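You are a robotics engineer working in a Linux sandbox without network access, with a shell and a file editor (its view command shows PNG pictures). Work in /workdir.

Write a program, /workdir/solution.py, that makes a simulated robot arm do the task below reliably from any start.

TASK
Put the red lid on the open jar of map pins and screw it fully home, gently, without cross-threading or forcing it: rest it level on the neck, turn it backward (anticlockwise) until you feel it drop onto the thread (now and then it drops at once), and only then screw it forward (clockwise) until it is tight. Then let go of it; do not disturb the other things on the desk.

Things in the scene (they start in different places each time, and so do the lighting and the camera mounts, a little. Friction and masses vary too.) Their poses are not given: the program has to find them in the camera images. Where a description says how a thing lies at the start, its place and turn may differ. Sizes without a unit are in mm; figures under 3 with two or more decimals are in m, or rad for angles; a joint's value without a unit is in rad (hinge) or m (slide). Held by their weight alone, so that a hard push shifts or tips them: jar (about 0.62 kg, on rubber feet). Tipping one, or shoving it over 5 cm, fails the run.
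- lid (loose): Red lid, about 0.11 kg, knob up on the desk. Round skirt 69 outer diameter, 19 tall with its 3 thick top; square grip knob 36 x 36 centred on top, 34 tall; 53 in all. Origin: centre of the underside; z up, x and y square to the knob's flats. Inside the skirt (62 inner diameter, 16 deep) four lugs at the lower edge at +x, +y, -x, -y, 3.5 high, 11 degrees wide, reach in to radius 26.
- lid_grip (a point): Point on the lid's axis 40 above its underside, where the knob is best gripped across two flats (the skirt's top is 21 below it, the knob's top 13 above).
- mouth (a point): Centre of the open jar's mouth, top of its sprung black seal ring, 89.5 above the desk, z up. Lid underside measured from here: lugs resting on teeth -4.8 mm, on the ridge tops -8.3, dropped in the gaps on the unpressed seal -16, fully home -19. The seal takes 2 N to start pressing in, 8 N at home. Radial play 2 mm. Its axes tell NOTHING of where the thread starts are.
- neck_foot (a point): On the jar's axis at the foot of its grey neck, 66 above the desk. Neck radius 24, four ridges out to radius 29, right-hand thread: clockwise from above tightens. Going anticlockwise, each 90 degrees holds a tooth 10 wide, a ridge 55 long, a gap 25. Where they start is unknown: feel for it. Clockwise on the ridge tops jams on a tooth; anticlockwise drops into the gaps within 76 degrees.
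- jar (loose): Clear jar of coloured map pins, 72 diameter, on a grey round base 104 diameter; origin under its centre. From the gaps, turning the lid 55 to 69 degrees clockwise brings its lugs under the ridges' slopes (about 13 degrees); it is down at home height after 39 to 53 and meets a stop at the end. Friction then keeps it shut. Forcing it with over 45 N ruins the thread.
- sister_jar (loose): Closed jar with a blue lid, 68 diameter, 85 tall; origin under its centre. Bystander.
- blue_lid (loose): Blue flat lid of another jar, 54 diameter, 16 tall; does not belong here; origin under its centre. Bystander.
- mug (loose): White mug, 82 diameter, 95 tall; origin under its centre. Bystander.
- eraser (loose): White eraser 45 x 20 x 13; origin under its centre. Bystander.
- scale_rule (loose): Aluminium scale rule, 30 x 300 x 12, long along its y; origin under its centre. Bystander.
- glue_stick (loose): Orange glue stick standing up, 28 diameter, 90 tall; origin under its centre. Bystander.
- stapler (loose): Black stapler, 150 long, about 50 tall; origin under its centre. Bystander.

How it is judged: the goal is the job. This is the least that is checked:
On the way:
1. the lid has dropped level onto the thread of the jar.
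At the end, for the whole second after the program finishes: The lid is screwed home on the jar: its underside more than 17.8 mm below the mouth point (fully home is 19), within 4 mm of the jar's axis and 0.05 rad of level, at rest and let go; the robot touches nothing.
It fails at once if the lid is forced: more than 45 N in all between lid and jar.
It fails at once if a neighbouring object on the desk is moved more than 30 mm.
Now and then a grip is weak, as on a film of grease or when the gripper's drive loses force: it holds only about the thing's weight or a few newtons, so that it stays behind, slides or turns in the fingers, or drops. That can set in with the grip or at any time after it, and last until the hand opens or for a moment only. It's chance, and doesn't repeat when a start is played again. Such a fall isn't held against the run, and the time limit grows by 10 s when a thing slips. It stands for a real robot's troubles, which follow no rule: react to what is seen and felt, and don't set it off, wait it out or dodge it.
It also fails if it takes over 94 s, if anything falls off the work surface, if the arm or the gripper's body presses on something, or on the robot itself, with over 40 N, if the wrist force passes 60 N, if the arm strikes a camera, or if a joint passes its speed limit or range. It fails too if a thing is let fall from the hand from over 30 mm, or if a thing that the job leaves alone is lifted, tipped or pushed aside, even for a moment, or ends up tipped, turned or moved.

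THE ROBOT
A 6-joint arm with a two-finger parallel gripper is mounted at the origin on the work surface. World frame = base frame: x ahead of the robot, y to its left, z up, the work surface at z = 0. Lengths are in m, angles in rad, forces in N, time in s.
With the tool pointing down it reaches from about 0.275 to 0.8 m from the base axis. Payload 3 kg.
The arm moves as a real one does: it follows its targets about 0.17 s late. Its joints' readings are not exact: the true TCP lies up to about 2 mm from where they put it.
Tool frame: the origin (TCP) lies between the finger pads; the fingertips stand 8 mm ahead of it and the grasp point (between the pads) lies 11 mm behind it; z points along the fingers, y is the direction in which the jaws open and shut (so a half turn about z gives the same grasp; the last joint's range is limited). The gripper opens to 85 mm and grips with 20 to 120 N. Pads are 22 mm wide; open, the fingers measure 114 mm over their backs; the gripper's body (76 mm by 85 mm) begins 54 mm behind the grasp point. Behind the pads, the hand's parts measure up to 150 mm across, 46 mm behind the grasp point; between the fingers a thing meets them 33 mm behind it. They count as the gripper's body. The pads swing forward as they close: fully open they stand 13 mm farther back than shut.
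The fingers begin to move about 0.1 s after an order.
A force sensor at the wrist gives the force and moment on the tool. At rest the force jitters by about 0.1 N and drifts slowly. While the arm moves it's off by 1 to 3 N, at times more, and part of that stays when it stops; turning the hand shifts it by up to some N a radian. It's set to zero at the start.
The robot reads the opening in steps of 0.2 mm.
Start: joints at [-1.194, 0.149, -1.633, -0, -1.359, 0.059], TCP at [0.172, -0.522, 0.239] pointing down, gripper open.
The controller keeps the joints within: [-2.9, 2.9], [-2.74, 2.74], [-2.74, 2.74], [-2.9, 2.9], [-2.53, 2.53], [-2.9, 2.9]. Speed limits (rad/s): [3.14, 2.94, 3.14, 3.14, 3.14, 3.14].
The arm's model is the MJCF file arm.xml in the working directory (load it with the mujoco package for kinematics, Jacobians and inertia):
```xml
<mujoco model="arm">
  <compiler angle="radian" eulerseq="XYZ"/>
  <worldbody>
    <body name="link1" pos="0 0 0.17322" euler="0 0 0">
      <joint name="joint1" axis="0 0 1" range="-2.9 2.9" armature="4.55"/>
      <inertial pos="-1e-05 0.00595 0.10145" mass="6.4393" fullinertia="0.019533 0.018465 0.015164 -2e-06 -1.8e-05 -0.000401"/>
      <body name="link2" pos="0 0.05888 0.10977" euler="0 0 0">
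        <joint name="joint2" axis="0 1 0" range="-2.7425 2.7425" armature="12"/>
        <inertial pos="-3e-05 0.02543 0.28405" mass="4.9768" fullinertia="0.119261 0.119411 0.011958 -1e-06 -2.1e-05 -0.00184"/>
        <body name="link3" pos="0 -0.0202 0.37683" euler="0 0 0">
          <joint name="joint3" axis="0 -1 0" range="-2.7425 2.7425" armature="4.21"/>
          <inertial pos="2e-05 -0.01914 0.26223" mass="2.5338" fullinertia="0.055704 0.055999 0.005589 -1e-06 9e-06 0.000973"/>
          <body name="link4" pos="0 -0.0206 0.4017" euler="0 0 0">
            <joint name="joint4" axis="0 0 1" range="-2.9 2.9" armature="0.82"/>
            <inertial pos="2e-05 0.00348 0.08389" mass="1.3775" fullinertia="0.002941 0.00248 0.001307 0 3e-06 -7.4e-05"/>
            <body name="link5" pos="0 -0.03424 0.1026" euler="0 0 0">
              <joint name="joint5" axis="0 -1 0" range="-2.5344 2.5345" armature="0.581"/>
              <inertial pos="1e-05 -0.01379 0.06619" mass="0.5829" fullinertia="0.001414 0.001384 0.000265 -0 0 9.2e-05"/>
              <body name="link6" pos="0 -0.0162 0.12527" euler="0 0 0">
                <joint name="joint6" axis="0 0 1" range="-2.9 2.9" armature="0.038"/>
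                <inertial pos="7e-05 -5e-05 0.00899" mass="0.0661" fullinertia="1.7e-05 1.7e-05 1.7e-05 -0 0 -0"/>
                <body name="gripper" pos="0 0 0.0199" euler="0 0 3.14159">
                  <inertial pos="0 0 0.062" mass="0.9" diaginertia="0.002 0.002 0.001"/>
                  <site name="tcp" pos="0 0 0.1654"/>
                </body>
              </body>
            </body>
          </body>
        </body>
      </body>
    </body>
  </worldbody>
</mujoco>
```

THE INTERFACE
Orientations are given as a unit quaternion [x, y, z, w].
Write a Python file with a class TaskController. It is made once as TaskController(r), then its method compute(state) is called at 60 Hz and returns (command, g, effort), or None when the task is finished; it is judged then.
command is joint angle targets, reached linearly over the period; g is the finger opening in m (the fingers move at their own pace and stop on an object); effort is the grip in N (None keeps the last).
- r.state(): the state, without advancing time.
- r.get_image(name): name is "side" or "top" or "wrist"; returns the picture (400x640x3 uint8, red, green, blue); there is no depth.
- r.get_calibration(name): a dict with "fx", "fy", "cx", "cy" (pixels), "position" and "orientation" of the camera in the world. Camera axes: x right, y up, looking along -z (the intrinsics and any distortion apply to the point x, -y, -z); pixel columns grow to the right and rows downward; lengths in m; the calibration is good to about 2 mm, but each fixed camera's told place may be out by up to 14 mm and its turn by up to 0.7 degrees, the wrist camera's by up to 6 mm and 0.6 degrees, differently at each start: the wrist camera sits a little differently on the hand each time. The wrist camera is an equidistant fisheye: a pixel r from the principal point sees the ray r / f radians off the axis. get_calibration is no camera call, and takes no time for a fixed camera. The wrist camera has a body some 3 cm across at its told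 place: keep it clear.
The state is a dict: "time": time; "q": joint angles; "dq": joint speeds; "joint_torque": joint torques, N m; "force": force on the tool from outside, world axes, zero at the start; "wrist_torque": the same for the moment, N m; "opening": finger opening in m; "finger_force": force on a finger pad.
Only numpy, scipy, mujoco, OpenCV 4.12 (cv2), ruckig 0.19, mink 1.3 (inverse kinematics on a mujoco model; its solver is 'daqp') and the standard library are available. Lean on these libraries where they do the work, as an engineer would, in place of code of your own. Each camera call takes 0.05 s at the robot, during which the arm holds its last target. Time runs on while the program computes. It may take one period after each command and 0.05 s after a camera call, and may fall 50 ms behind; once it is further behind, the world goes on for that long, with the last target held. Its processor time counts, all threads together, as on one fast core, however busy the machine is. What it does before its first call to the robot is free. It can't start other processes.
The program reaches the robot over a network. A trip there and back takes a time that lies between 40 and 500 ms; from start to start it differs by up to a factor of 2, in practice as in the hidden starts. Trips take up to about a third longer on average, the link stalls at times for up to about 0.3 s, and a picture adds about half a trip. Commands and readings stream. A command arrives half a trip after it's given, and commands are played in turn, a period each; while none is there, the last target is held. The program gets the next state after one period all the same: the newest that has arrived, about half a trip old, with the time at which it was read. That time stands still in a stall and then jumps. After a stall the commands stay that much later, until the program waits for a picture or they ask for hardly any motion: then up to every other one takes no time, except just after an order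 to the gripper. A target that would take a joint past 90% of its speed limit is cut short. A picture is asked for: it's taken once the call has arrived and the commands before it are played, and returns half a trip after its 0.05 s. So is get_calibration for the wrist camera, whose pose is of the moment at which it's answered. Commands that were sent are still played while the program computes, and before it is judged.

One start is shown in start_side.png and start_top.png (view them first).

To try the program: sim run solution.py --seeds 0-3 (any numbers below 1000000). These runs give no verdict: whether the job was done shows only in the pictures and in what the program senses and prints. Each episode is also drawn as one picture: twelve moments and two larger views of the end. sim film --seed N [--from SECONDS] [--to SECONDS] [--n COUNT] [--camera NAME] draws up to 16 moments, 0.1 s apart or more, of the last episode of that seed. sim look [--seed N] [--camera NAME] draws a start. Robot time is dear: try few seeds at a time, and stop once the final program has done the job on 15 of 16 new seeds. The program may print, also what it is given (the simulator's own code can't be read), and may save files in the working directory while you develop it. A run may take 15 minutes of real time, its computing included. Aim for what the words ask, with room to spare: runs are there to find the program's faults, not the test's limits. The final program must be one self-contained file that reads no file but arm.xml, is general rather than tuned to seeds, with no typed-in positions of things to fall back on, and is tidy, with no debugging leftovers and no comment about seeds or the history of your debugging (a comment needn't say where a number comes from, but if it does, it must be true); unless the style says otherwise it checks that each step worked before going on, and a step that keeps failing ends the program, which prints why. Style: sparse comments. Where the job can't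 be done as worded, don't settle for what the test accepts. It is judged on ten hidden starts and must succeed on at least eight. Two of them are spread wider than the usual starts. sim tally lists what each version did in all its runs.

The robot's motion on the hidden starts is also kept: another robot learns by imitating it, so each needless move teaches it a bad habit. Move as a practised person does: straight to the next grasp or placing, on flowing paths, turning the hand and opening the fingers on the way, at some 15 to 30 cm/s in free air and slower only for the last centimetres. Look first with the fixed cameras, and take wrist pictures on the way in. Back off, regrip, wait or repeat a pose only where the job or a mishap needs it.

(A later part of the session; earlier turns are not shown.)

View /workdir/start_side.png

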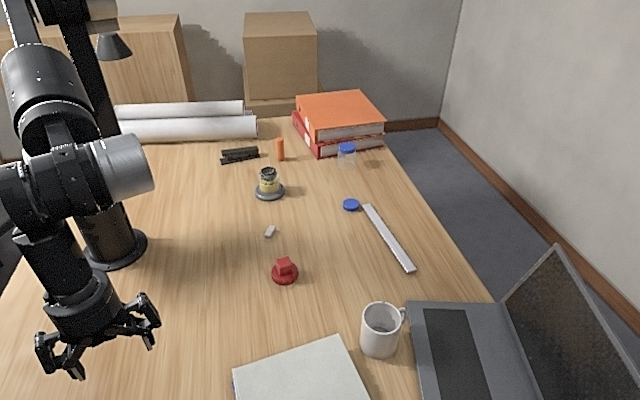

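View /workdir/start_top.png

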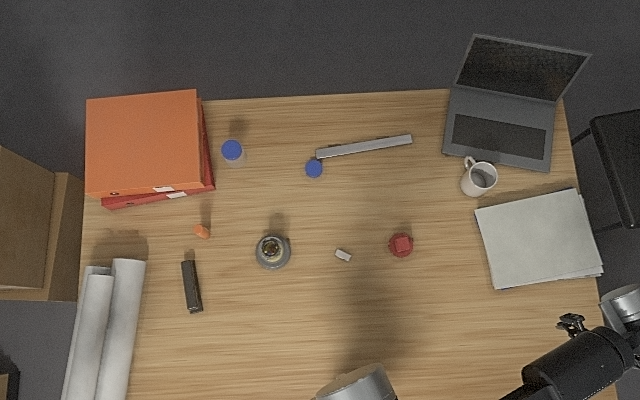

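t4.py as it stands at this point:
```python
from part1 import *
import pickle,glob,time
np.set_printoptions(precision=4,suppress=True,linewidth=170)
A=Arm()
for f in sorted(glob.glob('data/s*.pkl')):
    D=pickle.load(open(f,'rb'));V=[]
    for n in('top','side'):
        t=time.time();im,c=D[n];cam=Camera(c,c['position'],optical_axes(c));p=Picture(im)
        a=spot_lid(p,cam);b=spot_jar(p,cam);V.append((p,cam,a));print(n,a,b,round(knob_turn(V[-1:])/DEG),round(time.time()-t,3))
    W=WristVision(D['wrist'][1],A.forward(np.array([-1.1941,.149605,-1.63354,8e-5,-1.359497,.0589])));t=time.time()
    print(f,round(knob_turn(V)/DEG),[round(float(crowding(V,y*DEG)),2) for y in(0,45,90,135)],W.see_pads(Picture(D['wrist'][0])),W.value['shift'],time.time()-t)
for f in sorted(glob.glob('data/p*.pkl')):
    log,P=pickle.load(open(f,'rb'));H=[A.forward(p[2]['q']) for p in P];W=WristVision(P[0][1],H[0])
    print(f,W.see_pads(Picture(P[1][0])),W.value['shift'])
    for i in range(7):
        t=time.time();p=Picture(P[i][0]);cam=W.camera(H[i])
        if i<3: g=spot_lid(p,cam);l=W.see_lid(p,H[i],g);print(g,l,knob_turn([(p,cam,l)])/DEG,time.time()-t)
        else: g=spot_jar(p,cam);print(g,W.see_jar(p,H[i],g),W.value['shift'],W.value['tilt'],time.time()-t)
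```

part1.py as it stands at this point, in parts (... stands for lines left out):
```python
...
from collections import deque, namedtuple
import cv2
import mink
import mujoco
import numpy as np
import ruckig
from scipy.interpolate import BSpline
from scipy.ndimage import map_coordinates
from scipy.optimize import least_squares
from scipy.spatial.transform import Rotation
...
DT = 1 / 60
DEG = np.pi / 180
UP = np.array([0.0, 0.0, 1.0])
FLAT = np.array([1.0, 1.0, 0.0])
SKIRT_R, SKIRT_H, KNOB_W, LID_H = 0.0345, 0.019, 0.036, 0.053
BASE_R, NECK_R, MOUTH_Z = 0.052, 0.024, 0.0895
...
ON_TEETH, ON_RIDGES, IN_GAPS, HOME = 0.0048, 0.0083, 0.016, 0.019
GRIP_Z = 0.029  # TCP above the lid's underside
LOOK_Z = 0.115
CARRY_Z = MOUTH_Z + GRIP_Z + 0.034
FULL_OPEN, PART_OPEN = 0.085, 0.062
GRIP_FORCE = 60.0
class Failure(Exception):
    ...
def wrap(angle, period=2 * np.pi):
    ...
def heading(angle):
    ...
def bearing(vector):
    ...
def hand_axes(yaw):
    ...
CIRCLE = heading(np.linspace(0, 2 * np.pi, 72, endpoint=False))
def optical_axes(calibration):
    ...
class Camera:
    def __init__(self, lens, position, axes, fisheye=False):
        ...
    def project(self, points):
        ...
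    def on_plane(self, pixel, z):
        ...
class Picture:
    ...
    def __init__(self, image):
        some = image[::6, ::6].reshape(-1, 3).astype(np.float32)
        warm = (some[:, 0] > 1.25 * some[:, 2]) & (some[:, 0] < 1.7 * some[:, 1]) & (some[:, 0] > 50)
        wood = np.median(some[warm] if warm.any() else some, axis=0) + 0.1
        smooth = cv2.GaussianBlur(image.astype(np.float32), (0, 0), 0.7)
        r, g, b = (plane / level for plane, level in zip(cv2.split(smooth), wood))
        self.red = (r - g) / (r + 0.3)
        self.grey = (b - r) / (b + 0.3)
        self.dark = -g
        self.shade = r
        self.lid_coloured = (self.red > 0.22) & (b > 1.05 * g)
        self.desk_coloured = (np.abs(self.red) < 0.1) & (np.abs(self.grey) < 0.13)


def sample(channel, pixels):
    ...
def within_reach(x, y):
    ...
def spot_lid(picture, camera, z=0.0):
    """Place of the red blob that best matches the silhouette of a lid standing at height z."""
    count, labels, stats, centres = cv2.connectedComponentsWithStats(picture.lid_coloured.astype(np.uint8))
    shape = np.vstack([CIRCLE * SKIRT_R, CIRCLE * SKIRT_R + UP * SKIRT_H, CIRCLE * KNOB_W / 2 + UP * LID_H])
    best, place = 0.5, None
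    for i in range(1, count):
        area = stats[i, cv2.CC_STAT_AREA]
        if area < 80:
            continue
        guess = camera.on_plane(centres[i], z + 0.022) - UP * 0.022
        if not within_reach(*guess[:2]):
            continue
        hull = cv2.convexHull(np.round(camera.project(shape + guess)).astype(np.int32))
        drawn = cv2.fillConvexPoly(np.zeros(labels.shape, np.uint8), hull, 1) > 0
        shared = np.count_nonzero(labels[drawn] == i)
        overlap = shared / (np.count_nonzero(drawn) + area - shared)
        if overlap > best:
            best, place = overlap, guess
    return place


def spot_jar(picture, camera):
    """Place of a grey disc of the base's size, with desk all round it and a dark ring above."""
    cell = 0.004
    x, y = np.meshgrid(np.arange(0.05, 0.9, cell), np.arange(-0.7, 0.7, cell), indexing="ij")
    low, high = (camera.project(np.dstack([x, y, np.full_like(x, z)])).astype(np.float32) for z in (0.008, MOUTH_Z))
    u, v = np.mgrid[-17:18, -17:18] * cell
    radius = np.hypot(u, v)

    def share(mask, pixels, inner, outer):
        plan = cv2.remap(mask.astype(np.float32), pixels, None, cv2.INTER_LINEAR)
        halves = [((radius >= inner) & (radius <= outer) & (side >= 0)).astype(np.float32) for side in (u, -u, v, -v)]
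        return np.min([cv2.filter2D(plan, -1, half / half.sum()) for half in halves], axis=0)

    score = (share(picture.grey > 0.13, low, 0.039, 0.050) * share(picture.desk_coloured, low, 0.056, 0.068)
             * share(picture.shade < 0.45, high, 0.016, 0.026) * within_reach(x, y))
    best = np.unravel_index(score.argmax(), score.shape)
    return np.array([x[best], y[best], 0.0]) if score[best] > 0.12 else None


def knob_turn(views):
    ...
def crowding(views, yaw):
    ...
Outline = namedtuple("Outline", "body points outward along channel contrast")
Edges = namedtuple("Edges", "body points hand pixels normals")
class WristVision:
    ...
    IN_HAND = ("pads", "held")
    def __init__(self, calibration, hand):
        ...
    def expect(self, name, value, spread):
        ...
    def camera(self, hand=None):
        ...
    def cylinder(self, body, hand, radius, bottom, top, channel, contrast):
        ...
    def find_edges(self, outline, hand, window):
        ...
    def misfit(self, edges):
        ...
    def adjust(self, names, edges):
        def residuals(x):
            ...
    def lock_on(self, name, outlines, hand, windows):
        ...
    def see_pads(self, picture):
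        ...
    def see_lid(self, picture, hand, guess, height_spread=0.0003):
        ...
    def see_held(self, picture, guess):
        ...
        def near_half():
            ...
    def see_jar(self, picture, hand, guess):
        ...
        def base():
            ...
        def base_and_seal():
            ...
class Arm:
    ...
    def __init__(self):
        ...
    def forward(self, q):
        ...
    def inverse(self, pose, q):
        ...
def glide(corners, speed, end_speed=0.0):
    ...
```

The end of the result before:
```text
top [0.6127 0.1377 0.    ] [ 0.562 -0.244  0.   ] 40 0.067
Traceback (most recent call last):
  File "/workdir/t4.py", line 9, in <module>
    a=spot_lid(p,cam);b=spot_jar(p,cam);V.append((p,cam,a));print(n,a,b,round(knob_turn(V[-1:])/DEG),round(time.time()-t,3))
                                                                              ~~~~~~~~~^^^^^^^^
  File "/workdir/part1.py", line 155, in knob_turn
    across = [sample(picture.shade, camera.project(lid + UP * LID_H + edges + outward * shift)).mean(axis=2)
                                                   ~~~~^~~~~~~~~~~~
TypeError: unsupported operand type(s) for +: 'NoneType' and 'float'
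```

```bash
cd /workdir; cat > t5.py <<'E'
from part1 import *
import pickle,glob
ims=[]
for f in sorted(glob.glob('data/s*.pkl')):
    D=pickle.load(open(f,'rb'));row=[]
    for n in('top','side'):
        p=Picture(D[n][0]);o=np.zeros((400,640,3),'u1');o[p.desk_coloured]=(60,110,150);o[p.grey>.13]=128;o[p.shade<.45]=(80,0,0);o[p.red>.15]=(0,255,255);o[p.red>.22]=(255,0,255);o[p.lid_coloured]=(0,0,255);row.append(o[80:380,100:550])
    ims.append(np.hstack(row))
cv2.imwrite('pics/z.png',np.vstack([np.hstack(ims[i:i+2]) for i in (0,2,4)]))
E
python t5.py
```

View /workdir/pics/z.png

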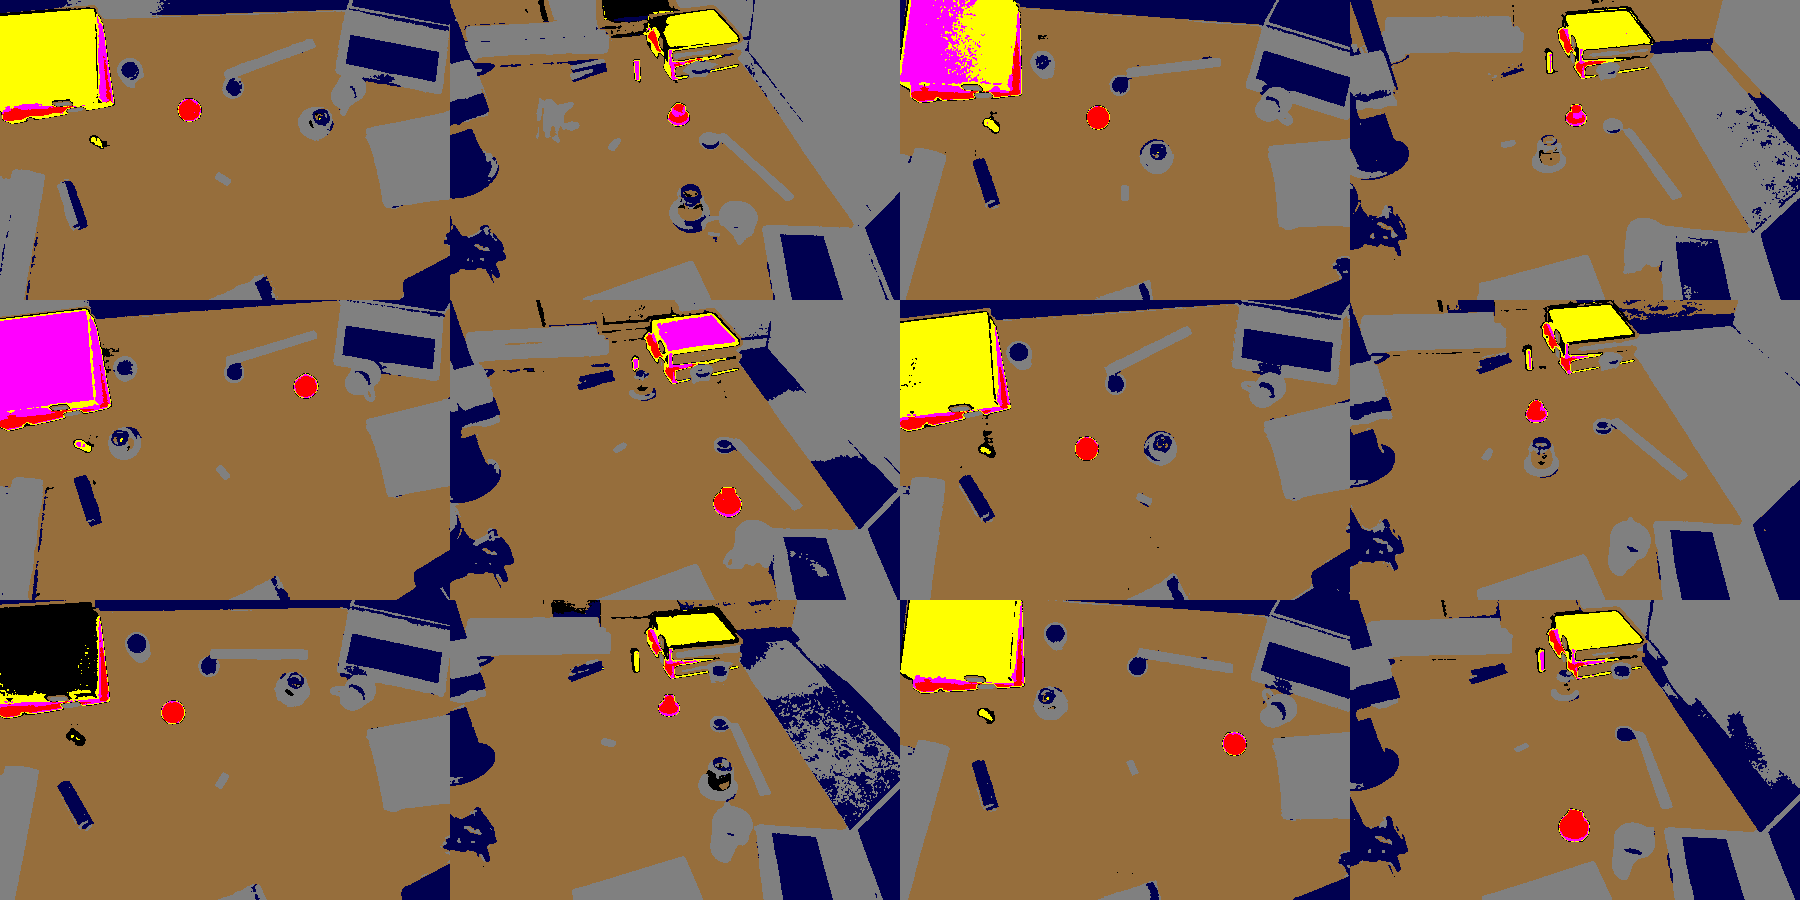

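```bash
cd /workdir; mkdir -p looks; time (for s in $(seq 100 139); do for c in top side; do sim look --seed $s --camera $c >/dev/null && mv pics/look_$s.png looks/${c}_$s.png; done; done); python - <<'E'
import cv2,glob,numpy as np
im=[cv2.imread(f) for f in sorted(glob.glob('looks/top*'))];print(im[0].shape,len(im))
im=[i[100:320,150:530] for i in im]
cv2.imwrite('pics/z.png',np.vstack([np.hstack(im[i:i+5]) for i in range(0,40,5)]))
E
```

View /workdir/pics/z.png

```text
mv: cannot stat 'pics/look_100.png': No such file or directory
mv: cannot stat 'pics/look_100.png': No such file or directory
mv: cannot stat 'pics/look_101.png': No such file or directory
mv: cannot stat 'pics/look_101.png': No such file or directory
mv: cannot stat 'pics/look_102.png': No such file or directory
mv: cannot stat 'pics/look_102.png': No such file or directory
mv: cannot stat 'pics/look_103.png': No such file or directory
mv: cannot stat 'pics/look_103.png': No such file or directory
mv: cannot stat 'pics/look_104.png': No such file or directory
mv: cannot stat 'pics/look_104.png': No such file or directory
mv: cannot stat 'pics/look_105.png': No such file or directory
mv: cannot stat 'pics/look_105.png': No such file or directory
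mv: cannot stat 'pics/look_106.png': No such file or directory
mv: cannot stat 'pics/look_106.png': No such file or directory
mv: cannot stat 'pics/look_107.png': No such file or directory
mv: cannot stat 'pics/look_107.png': No such file or directory
mv: cannot stat 'pics/look_108.png': No such file or directory
mv: cannot stat 'pics/look_108.png': No such file or directory
mv: cannot stat 'pics/look_109.png': No such file or directory
mv: cannot stat 'pics/look_109.png': No such file or directory
mv: cannot stat 'pics/look_110.png': No such file or directory
mv: cannot stat 'pics/look_110.png': No such file or directory
mv: cannot stat 'pics/look_111.png': No such file or directory
mv: cannot stat 'pics/look_111.png': No such file or directory
mv: cannot stat 'pics/look_112.png': No such file or directory
mv: cannot stat 'pics/look_112.png': No such file or directory
mv: cannot stat 'pics/look_113.png': No such file or directory
mv: cannot stat 'pics/look_113.png': No such file or directory
mv: cannot stat 'pics/look_114.png': No such file or directory
mv: cannot stat 'pics/look_114.png': No such file or directory
mv: cannot stat 'pics/look_115.png': No such file or directory
mv: cannot stat 'pics/look_115.png': No such file or directory
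mv: cannot stat 'pics/look_116.png': No such file or directory
mv: cannot stat 'pics/look_116.png': No such file or directory
mv: cannot stat 'pics/look_117.png': No such file or directory
mv: cannot stat 'pics/look_117.png': No such file or directory
mv: cannot stat 'pics/look_118.png': No such file or directory
mv: cannot stat 'pics/look_118.png': No such file or directory
mv: cannot stat 'pics/look_119.png': No such file or directory
mv: cannot stat 'pics/look_119.png': No such file or directory
mv: cannot stat 'pics/look_120.png': No such file or directory
mv: cannot stat 'pics/look_120.png': No such file or directory
mv: cannot stat 'pics/look_121.png': No such file or directory
mv: cannot stat 'pics/look_121.png': No such file or directory
mv: cannot stat 'pics/look_122.png': No such file or directory
mv: cannot stat 'pics/look_122.png': No such file or directory
mv: cannot stat 'pics/look_123.png': No such file or directory
mv: cannot stat 'pics/look_123.png': No such file or directory
mv: cannot stat 'pics/look_124.png': No such file or directory
mv: cannot stat 'pics/look_124.png': No such file or directory
mv: cannot stat 'pics/look_125.png': No such file or directory
mv: cannot stat 'pics/look_125.png': No such file or directory
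mv: cannot stat 'pics/look_126.png': No such file or directory
mv: cannot stat 'pics/look_126.png': No such file or directory
mv: cannot stat 'pics/look_127.png': No such file or directory
mv: cannot stat 'pics/look_127.png': No such file or directory
mv: cannot stat 'pics/look_128.png': No such file or directory
mv: cannot stat 'pics/look_128.png': No such file or directory
mv: cannot stat 'pics/look_129.png': No such file or directory
mv: cannot stat 'pics/look_129.png': No such file or directory
mv: cannot stat 'pics/look_130.png': No such file or directory
mv: cannot stat 'pics/look_130.png': No such file or directory
mv: cannot stat 'pics/look_131.png': No such file or directory
mv: cannot stat 'pics/look_131.png': No such file or directory
mv: cannot stat 'pics/look_132.png': No such file or directory
mv: cannot stat 'pics/look_132.png': No such file or directory
mv: cannot stat 'pics/look_133.png': No such file or directory
mv: cannot stat 'pics/look_133.png': No such file or directory
mv: cannot stat 'pics/look_134.png': No such file or directory
mv: cannot stat 'pics/look_134.png': No such file or directory
mv: cannot stat 'pics/look_135.png': No such file or directory
mv: cannot stat 'pics/look_135.png': No such file or directory
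mv: cannot stat 'pics/look_136.png': No such file or directory
mv: cannot stat 'pics/look_136.png': No such file or directory
mv: cannot stat 'pics/look_137.png': No such file or directory
mv: cannot stat 'pics/look_137.png': No such file or directory
mv: cannot stat 'pics/look_138.png': No such file or directory
mv: cannot stat 'pics/look_138.png': No such file or directory
mv: cannot stat 'pics/look_139.png': No such file or directory
mv: cannot stat 'pics/look_139.png': No such file or directory

real	1m24.480s
user	0m2.018s
sys	0m0.479s
Traceback (most recent call last):
  File "<stdin>", line 2, in <module>
IndexError: list index out of range
```

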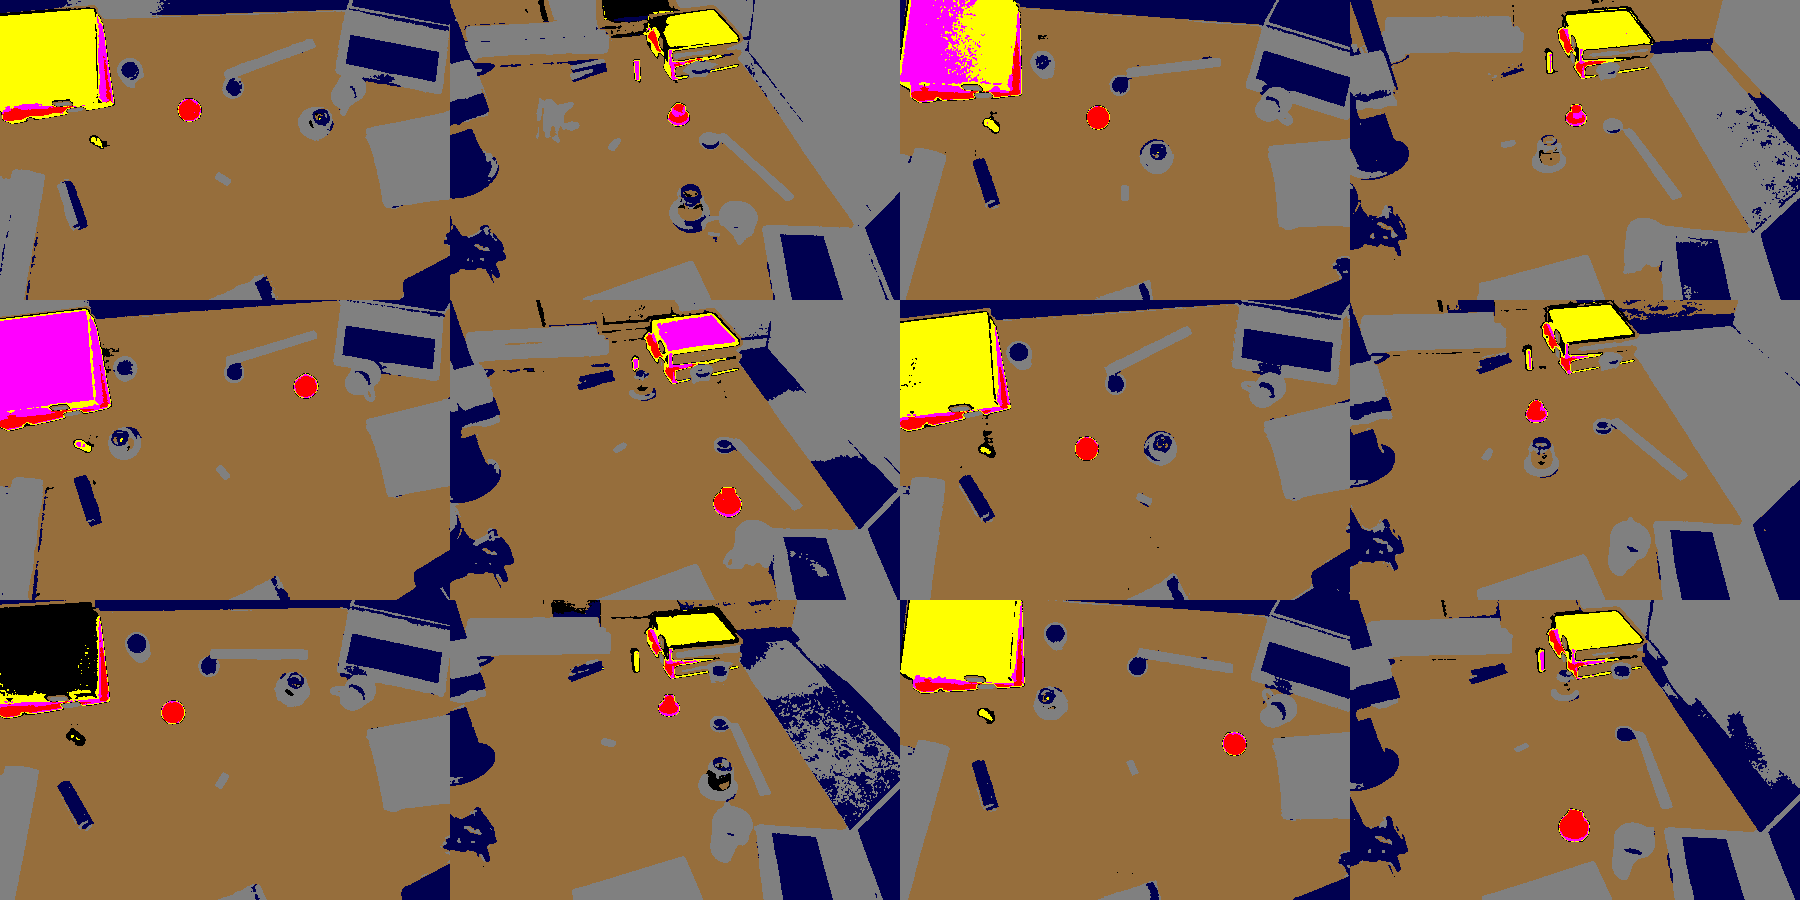

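```bash
cd /workdir; python - <<'E'
import cv2,glob,numpy as np,os,re
fs=sorted(glob.glob('pics/look_*'),key=lambda f:int(re.findall(r'\d+',f)[0]));print(len(fs),fs[:3],fs[-1])
fs=fs[-80:]
for i,f in enumerate(fs): os.rename(f,'looks/%s_%d.png'%(('top','side')[i%2],100+i//2))
im=[cv2.imread(f) for f in sorted(glob.glob('looks/top*'))];print(im[0].shape,len(im))
im=[i[100:320,150:530] for i in im]
cv2.imwrite('pics/z.png',np.vstack([np.hstack(im[i:i+5]) for i in range(0,40,5)]))
E
```

View /workdir/pics/z.png

```text
81 ['pics/look_1.png', 'pics/look_2.png', 'pics/look_3.png'] pics/look_81.png
(400, 640, 3) 40
```

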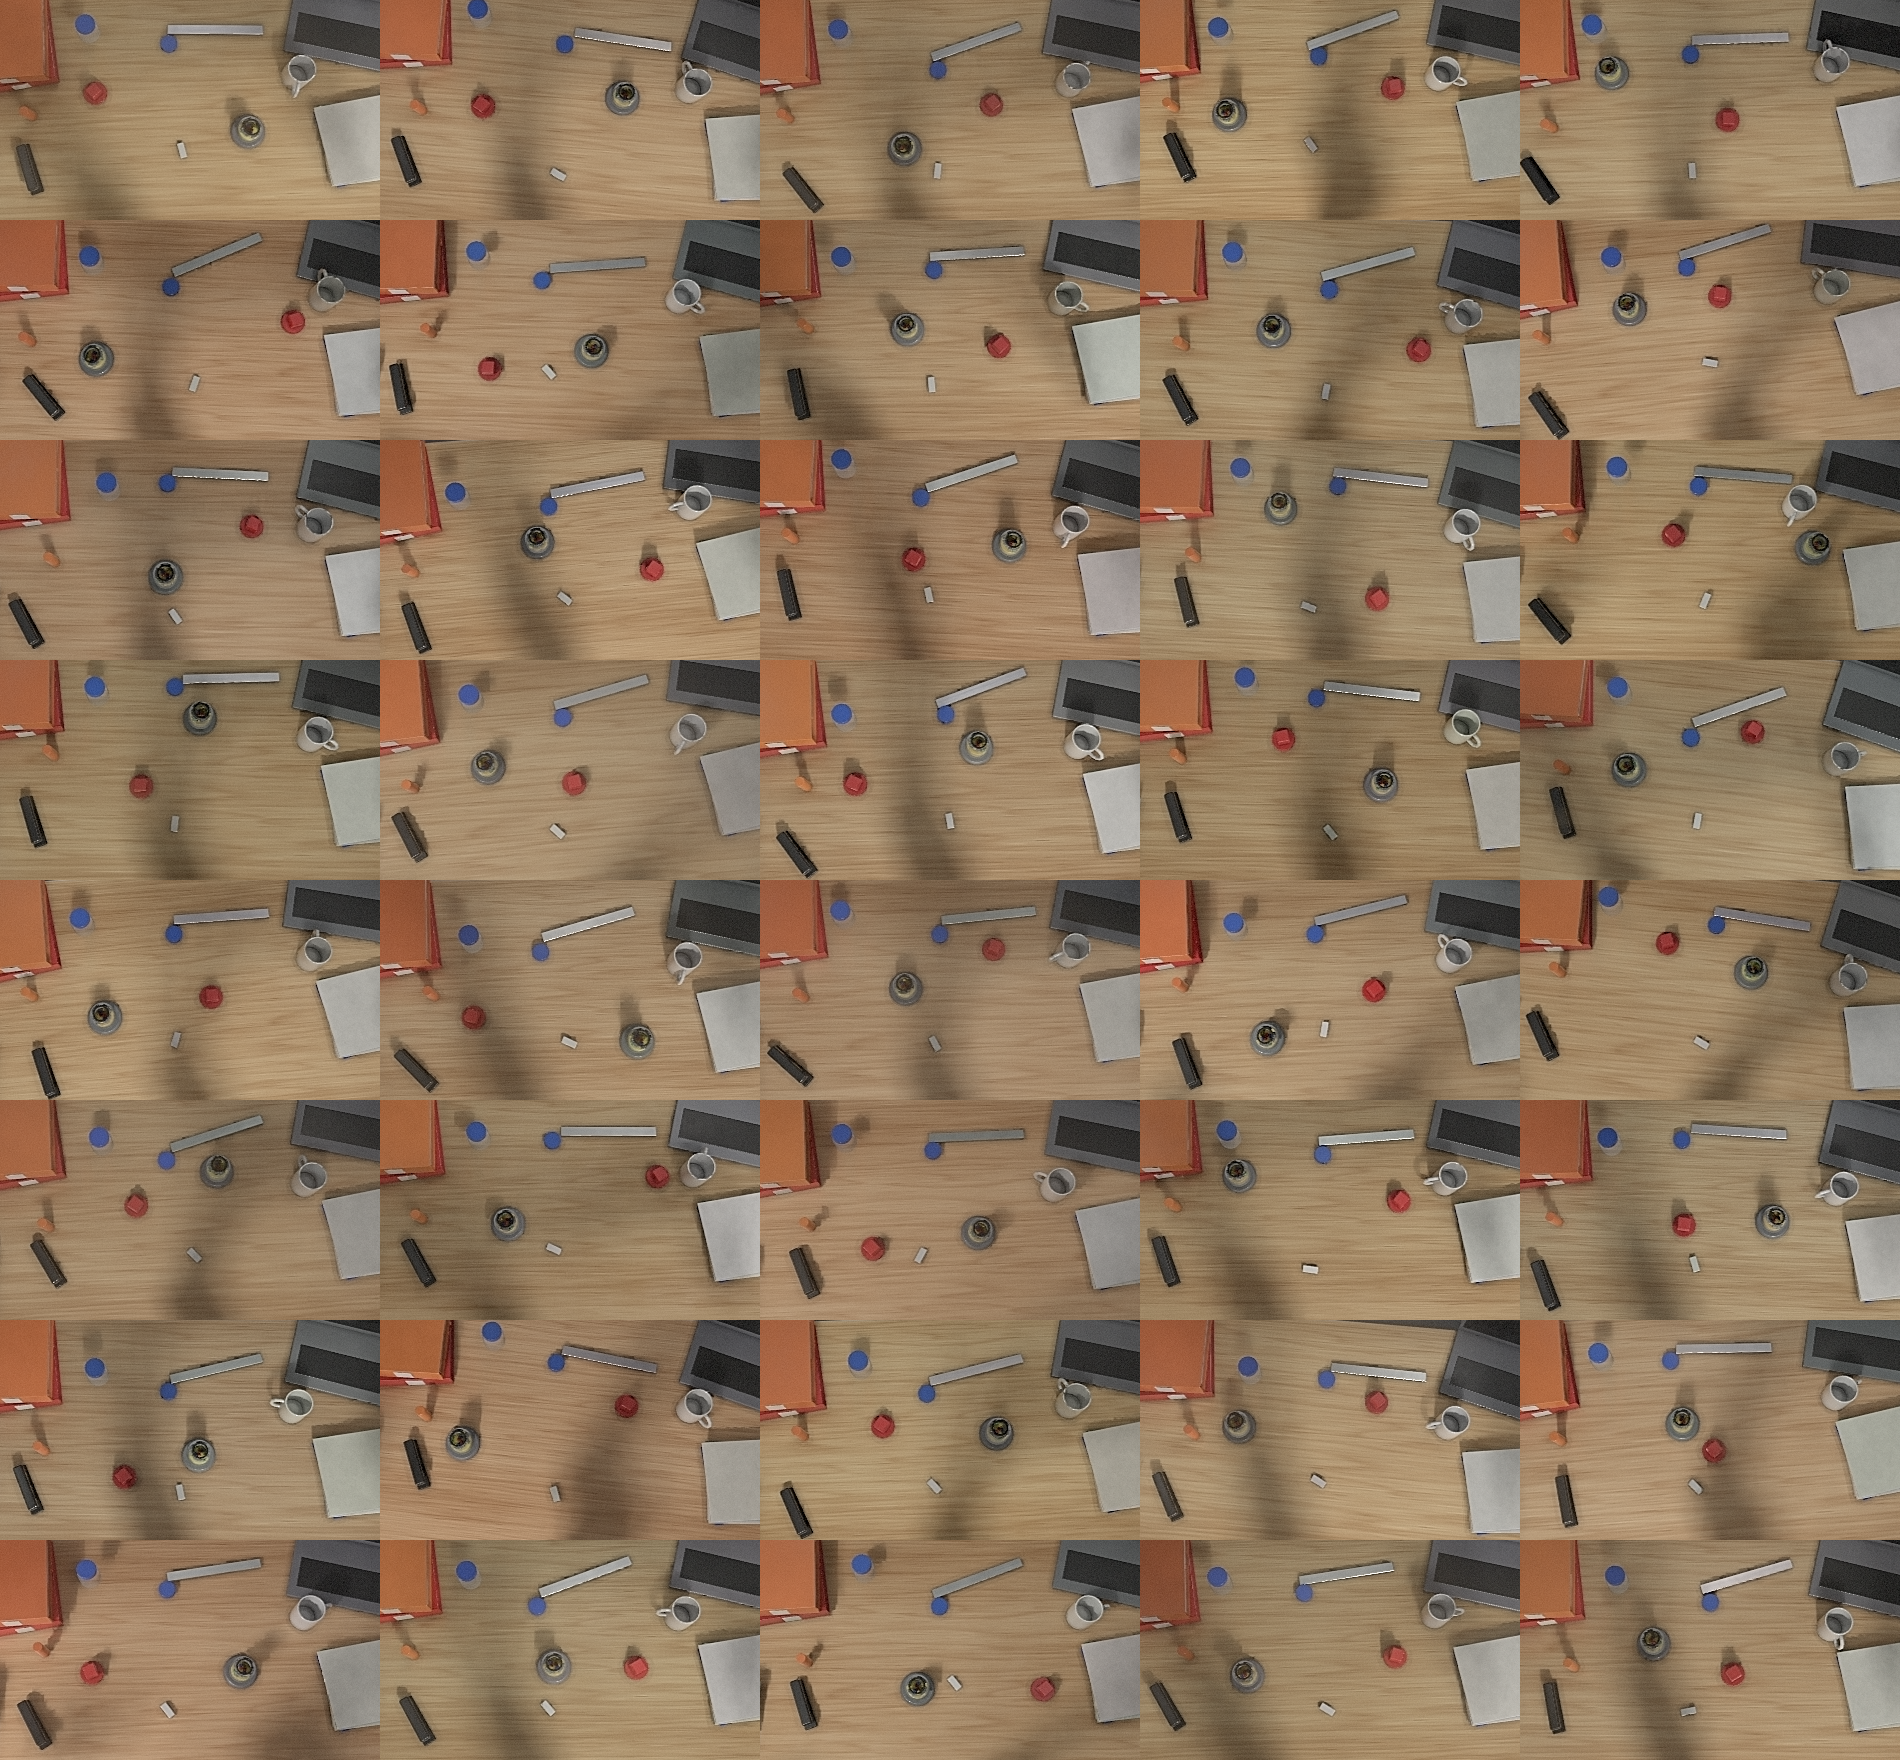

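```bash
cd /workdir; python - <<'E'
s=open('part1.py').read()
s=s.replace("(self.red > 0.22) & (b > 1.05 * g)","(self.red > 0.15) & (b > 0.95 * g)")
s=s.replace("(np.abs(self.grey) < 0.13)","(np.abs(self.grey) < 0.11)").replace("picture.grey > 0.13","picture.grey > 0.09")
s=s.replace("share(picture.shade < 0.45, high, 0.016, 0.026)","share(black, high, 0.016, 0.026)")
s=s.replace("    score = (share(","    black = np.clip(1.6 * (1 + picture.dark), 0, 1) * (picture.grey < 0.42)\n    score = (share(")
open('part1.py','w').write(s)
E
cat > t6.py <<'E'
import pickle,glob,sys
s=open(sys.argv[1]).read()
s=s.replace("    return np.array([x[best], y[best], 0.0]) if","    s2=score.copy();s2[max(best[0]-12,0):best[0]+12,max(best[1]-12,0):best[1]+12]=0;print('jar %.2f/%.2f'%(score[best],s2.max()),end=' ')\n    return np.array([x[best], y[best], 0.0]) if")
s=s.replace("        if overlap > best:","        if overlap>.35:print('lid %.2f'%overlap,end=' ')\n        if overlap > best:")
exec(s)
np.set_printoptions(precision=2,suppress=True,linewidth=170)
D=pickle.load(open('data/s283321.pkl','rb'))
for k in range(100,140):
    V=[]
    for n in('top','side'):
        c=D[n][1];cam=Camera(c,c['position'],optical_axes(c));p=Picture(cv2.imread(f'looks/{n}_{k}.png')[...,::-1])
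        a=spot_lid(p,cam);b=spot_jar(p,cam);print(a if a is None else a[:2],b if b is None else b[:2],end=' | ')
        if a is not None:V.append((p,cam,a))
    print(k,[round(knob_turn([v])/DEG) for v in V],[round(float(crowding(V,y*DEG)),2) for y in(0,45,90,135)])
E
python t6.py part1.py; OMP_NUM_THREADS=1 python t4.py
```

```text
lid 0.87 jar 0.39/0.12 [0.62 0.24] [ 0.49 -0.21] | lid 0.81 jar 0.29/0.06 [0.6 0.2] [ 0.48 -0.26] | 100 [44, 52] [0.0, 0.0, 0.0, 0.0]
lid 0.89 jar 0.75/0.12 [0.58 0.22] [ 0.59 -0.2 ] | lid 0.70 jar 0.39/0.06 [0.52 0.24] [ 0.57 -0.18] | 101 [53, 67] [0.0, 0.0, 0.0, 0.0]
lid 0.86 jar 0.71/0.16 [ 0.57 -0.16] [0.45 0.1 ] | lid 0.74 jar 0.23/0.06 [ 0.59 -0.2 ] [0.47 0.07] | 102 [35, 35] [0.0, 0.0, 0.0, 0.0]
lid 0.86 jar 0.64/0.12 [ 0.62 -0.23] [0.55 0.26] | lid 0.78 jar 0.19/0.16 [ 0.6  -0.27] [0.53 0.2 ] | 103 [5, 7] [0.01, 0.0, 0.0, 0.0]
lid 0.93 jar 0.70/0.13 [ 0.53 -0.09] [0.69 0.25] | lid 0.78 jar 0.29/0.10 [ 0.51 -0.12] [0.66 0.24] | 104 [85, 7] [0.0, 0.0, 0.0, 0.0]
lid 0.89 jar 0.70/0.15 [ 0.58 -0.35] [0.48 0.24] | lid 0.81 jar 0.20/0.09 [ 0.6  -0.34] [0.47 0.23] | 105 [15, 19] [0.0, 0.12, 0.0, 0.0]
lid 0.86 jar 0.64/0.15 [0.45 0.2 ] [ 0.5 -0.1] | lid 0.56 jar 0.25/0.20 [0.42 0.22] [ 0.49 -0.1 ] | 106 [87, 82] [0.0, 0.0, 0.0, 0.0]
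lid 0.90 jar 0.61/0.12 [ 0.51 -0.18] [0.57 0.08] | lid 0.82 jar 0.30/0.06 [ 0.49 -0.22] [0.56 0.05] | 107 [42, 39] [0.0, 0.0, 0.0, 0.0]
lid 0.91 jar 0.54/0.30 [ 0.49 -0.3 ] [0.57 0.12] | lid 0.79 jar 0.20/0.08 [ 0.52 -0.31] [0.56 0.12] | 108 [52, 49] [0.0, 0.0, 0.0, 0.0]
lid 0.86 jar 0.52/0.19 [ 0.66 -0.07] [0.63 0.2 ] | lid 0.75 jar 0.23/0.11 [ 0.66 -0.1 ] [0.65 0.18] | 109 [82, 78] [0.0, 0.0, 0.0, 0.0]
lid 0.88 jar 0.81/0.13 [ 0.63 -0.23] [0.48 0.03] | lid 0.79 jar 0.40/0.11 [ 0.64 -0.2 ] [0.48 0.06] | 110 [66, 61] [0.0, 0.0, 0.0, 0.0]
lid 0.88 jar 0.69/0.12 [ 0.5  -0.28] [0.59 0.06] | lid 0.80 jar 0.31/0.12 [ 0.48 -0.29] [0.59 0.04] | 111 [53, 50] [0.0, 0.0, 0.0, 0.0]
lid 0.88 jar 0.54/0.12 [0.53 0.07] [ 0.57 -0.22] | lid 0.82 jar 0.36/0.08 [0.5  0.08] [ 0.56 -0.21] | 112 [58, 67] [0.0, 0.0, 0.0, 0.0]
lid 0.91 jar 0.57/0.14 [ 0.41 -0.17] [0.69 0.1 ] | lid 0.84 jar 0.29/0.19 [ 0.42 -0.19] [ 0.1  -0.34] | 113 [35, 39] [0.0, 0.0, 0.0, 0.0]
lid 0.88 jar 0.67/0.18 [0.61 0.07] [ 0.56 -0.35] | lid 0.74 jar 0.44/0.09 [0.6  0.07] [ 0.56 -0.36] | 114 [41, 38] [0.0, 0.0, 0.0, 0.0]
lid 0.87 jar 0.62/0.14 [0.51 0.1 ] [ 0.72 -0.08] | lid 0.70 jar 0.36/0.12 [0.47 0.1 ] [ 0.68 -0.07] | 115 [0, 3] [0.0, 0.0, 0.0, 0.0]
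lid 0.89 jar 0.56/0.22 [ 0.52 -0.05] [0.58 0.2 ] | lid 0.45 lid 0.73 jar 0.19/0.06 [ 0.51 -0.07] [0.58 0.18] | 116 [13, 3] [0.0, 0.0, 0.0, 0.0]
lid 0.89 jar 0.56/0.14 [0.53 0.24] [ 0.63 -0.12] | lid 0.72 jar 0.18/0.05 [0.55 0.23] [ 0.65 -0.13] | 117 [63, 76] [0.0, 0.0, 0.0, 0.0]
lid 0.87 jar 0.55/0.14 [0.66 0.1 ] [ 0.51 -0.19] | lid 0.81 jar 0.33/0.14 [0.64 0.1 ] [ 0.51 -0.19] | 118 [13, 88] [0.0, 0.0, 0.0, 0.0]
lid 0.89 jar 0.82/0.14 [ 0.67 -0.17] [0.57 0.2 ] | lid 0.79 jar 0.31/0.10 [ 0.7  -0.17] [0.54 0.17] | 119 [58, 56] [0.0, 0.01, 0.05, 0.02]
lid 0.91 jar 0.69/0.14 [ 0.54 -0.1 ] [0.49 0.21] | lid 0.80 jar 0.34/0.09 [ 0.54 -0.09] [0.5  0.24] | 120 [1, 6] [0.0, 0.0, 0.0, 0.0]
lid 0.90 jar 0.52/0.17 [0.49 0.24] [ 0.41 -0.23] | lid 0.71 jar 0.35/0.14 [0.48 0.23] [ 0.41 -0.26] | 121 [70, 74] [0.0, 0.0, 0.0, 0.0]
lid 0.84 jar 0.57/0.17 [ 0.68 -0.18] [0.57 0.09] | lid 0.73 jar 0.22/0.10 [ 0.66 -0.19] [0.55 0.07] | 122 [62, 72] [0.0, 0.0, 0.12, 0.03]
lid 0.88 jar 0.49/0.12 [ 0.55 -0.17] [0.43 0.14] | lid 0.81 jar 0.41/0.23 [ 0.55 -0.17] [ 0.11 -0.32] | 123 [37, 32] [0.0, 0.0, 0.0, 0.0]
lid 0.86 jar 0.70/0.19 [0.71 0.08] [ 0.61 -0.17] | lid 0.68 jar 0.23/0.08 [0.67 0.09] [ 0.61 -0.16] | 124 [15, 4] [0.0, 0.0, 0.0, 0.0]
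lid 0.84 jar 0.63/0.25 [0.58 0.12] [ 0.68 -0.13] | lid 0.76 jar 0.40/0.15 [0.57 0.15] [ 0.66 -0.11] | 125 [54, 50] [0.0, 0.0, 0.0, 0.0]
lid 0.86 jar 0.71/0.24 [ 0.66 -0.31] [0.53 0.14] | lid 0.72 jar 0.29/0.12 [ 0.63 -0.32] [0.5  0.14] | 126 [30, 31] [0.16, 0.0, 0.0, 0.01]
lid 0.89 jar 0.60/0.09 [0.45 0.19] [ 0.49 -0.12] | lid 0.69 jar 0.25/0.17 [0.45 0.14] [ 0.49 -0.16] | 127 [44, 44] [0.0, 0.0, 0.0, 0.0]
lid 0.88 jar 0.73/0.13 [ 0.58 -0.25] [0.67 0.23] | lid 0.81 jar 0.36/0.14 [ 0.56 -0.26] [0.66 0.23] | 128 [46, 46] [0.0, 0.01, 0.0, 0.0]
lid 0.92 jar 0.56/0.13 [0.52 0.04] [ 0.52 -0.23] | lid 0.76 jar 0.26/0.06 [0.51 0.06] [ 0.53 -0.2 ] | 129 [79, 81] [0.0, 0.0, 0.0, 0.0]
lid 0.89 jar 0.52/0.10 [0.43 0.15] [ 0.49 -0.06] | lid 0.71 jar 0.22/0.12 [0.44 0.1 ] [ 0.5  -0.12] | 130 [38, 39] [0.0, 0.0, 0.0, 0.0]
lid 0.86 jar 0.61/0.14 [ 0.63 -0.21] [0.53 0.28] | lid 0.78 jar 0.23/0.21 [ 0.63 -0.22] [ 0.1  -0.37] | 131 [63, 67] [0.0, 0.0, 0.0, 0.0]
lid 0.87 jar 0.77/0.16 [0.58 0.16] [ 0.55 -0.18] | lid 0.76 jar 0.44/0.12 [0.61 0.18] [ 0.58 -0.17] | 132 [56, 60] [0.0, 0.0, 0.0, 0.0]
lid 0.85 jar 0.51/0.12 [ 0.64 -0.18] [0.58 0.23] | lid 0.82 jar 0.34/0.13 [ 0.69 -0.17] [0.59 0.25] | 133 [36, 43] [0.0, 0.14, 0.28, 0.07]
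lid 0.89 jar 0.70/0.16 [ 0.5  -0.05] [0.58 0.04] | lid 0.74 jar 0.38/0.10 [ 0.51 -0.06] [0.6  0.03] | 134 [38, 31] [0.0, 0.0, 0.0, 0.05]
lid 0.89 jar 0.52/0.12 [0.5  0.25] [ 0.49 -0.19] | lid 0.72 jar 0.31/0.08 [0.49 0.22] [ 0.49 -0.22] | 135 [21, 21] [0.0, 0.0, 0.0, 0.0]
lid 0.89 jar 0.57/0.16 [ 0.5  -0.23] [0.51 0.01] | lid 0.80 jar 0.24/0.11 [ 0.49 -0.23] [0.5  0.01] | 136 [30, 27] [0.0, 0.0, 0.0, 0.0]
lid 0.85 jar 0.56/0.11 [ 0.44 -0.31] [0.45 0.06] | lid 0.38 lid 0.77 jar 0.25/0.16 [ 0.42 -0.3 ] [0.43 0.08] | 137 [37, 34] [0.0, 0.0, 0.0, 0.0]
lid 0.85 jar 0.59/0.13 [ 0.53 -0.23] [0.49 0.2 ] | lid 0.81 jar 0.30/0.10 [ 0.54 -0.26] [0.51 0.18] | 138 [70, 74] [0.0, 0.0, 0.0, 0.0]
lid 0.90 jar 0.73/0.11 [ 0.49 -0.11] [0.59 0.12] | lid 0.79 jar 0.32/0.10 [ 0.49 -0.12] [0.58 0.12] | 139 [31, 29] [0.0, 0.0, 0.0, 0.0]
top [0.6123 0.1374 0.    ] [ 0.562 -0.244  0.   ] 45 0.052
side [0.6283 0.0971 0.    ] [ 0.574 -0.284  0.   ] 42 0.048
data/s255921.pkl 41 [0.0, 0.0, 0.0, 0.0] True [0.003  0.0031 0.0028] 0.020053625106811523
top [0.5834 0.1047 0.    ] [ 0.478 -0.076  0.   ] 0 0.047
side [0.5882 0.0973 0.    ] [ 0.486 -0.088  0.   ] 88 0.045
data/s258618.pkl 88 [0.0, 0.0, 0.0, 0.0] True [-0.0003 -0.0011 -0.0029] 0.0179746150970459
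top [ 0.6588 -0.2484  0.    ] [0.538 0.308 0.   ] 74 0.046
side [ 0.6634 -0.2483  0.    ] [0.53 0.32 0.  ] 76 0.047
data/s270028.pkl 75 [0.0, 0.0, 0.0, 0.0] True [-0.0037 -0.0024 -0.0008] 0.019372940063476562
top [0.5212 0.1284 0.    ] [ 0.506 -0.092  0.   ] 41 0.046
side [0.517  0.1352 0.    ] [ 0.506 -0.088  0.   ] 38 0.045
data/s274363.pkl 41 [0.0, 0.0, 0.0, 0.0] True [ 0.0049 -0.0018  0.0011] 0.018181800842285156
top [0.6195 0.1572 0.    ] [ 0.686 -0.204  0.   ] 73 0.045
side [0.6052 0.1514 0.    ] [ 0.674 -0.212  0.   ] 75 0.045
data/s283321.pkl 75 [0.0, 0.0, 0.0, 0.0] True [ 0.0038 -0.0029  0.004 ] 0.01862621307373047
top [ 0.5225 -0.3108  0.    ] [0.606 0.252 0.   ] 64 0.045
side [ 0.5273 -0.3085  0.    ] [0.61  0.244 0.   ] 71 0.044
data/s286462.pkl 65 [0.0, 0.0, 0.0, 0.0] True [ 0.0001 -0.0012  0.0044] 0.018260717391967773
data/p255921.pkl True [0.0033 0.0032 0.002 ]
[0.6318 0.1172 0.    ] [0.631  0.1169 0.0002] 42.0 0.010875225067138672
[ 0.633   0.1169 -0.    ] [ 0.6306  0.117  -0.0001] 43.0 0.014842987060546875
[0.6327 0.117  0.    ] [ 0.6308  0.1169 -0.    ] 42.0 0.010660648345947266
[ 0.574 -0.268  0.   ] [ 0.5746 -0.2696 -0.    ] [0.0034 0.0027 0.0018] [-0.0065 -0.0014  0.0039] 0.055493831634521484
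[ 0.574 -0.268  0.   ] [ 0.5747 -0.2693  0.    ] [0.0031 0.0027 0.0017] [-0.0064  0.0008  0.0041] 0.05325770378112793
[ 0.574 -0.272  0.   ] [ 0.5747 -0.2694 -0.    ] [0.0031 0.003  0.0018] [-0.0051  0.0006  0.0048] 0.05397915840148926
[ 0.374 -0.42   0.   ] None [0.0031 0.003  0.0018] [-0.0051  0.0006  0.0048] 0.05105161666870117
data/p283321.pkl True [ 0.0041 -0.0028  0.0031]
[0.6175 0.1588 0.    ] [ 0.6153  0.1597 -0.0001] 77.0 0.011760711669921875
[ 0.6189  0.1583 -0.    ] [ 0.6151  0.1593 -0.0001] 78.0 0.011816263198852539
[0.6184 0.1587 0.    ] [ 0.6152  0.1597 -0.0001] 77.0 0.011432409286499023
[ 0.682 -0.204  0.   ] [ 0.6818 -0.2042 -0.    ] [ 0.0038 -0.003   0.0027] [-0.0056  0.0015  0.0055] 0.05599784851074219
[0.474 0.04  0.   ] None [ 0.0038 -0.003   0.0027] [-0.0056  0.0015  0.0055] 0.05434083938598633
[ 0.382 -0.152  0.   ] None [ 0.0038 -0.003   0.0027] [-0.0056  0.0015  0.0055] 0.05313277244567871
[ 0.682 -0.204  0.   ] [ 0.6816 -0.2039 -0.    ] [ 0.003  -0.0037  0.0019] [-0.0096  0.009   0.0034] 0.05718064308166504
```

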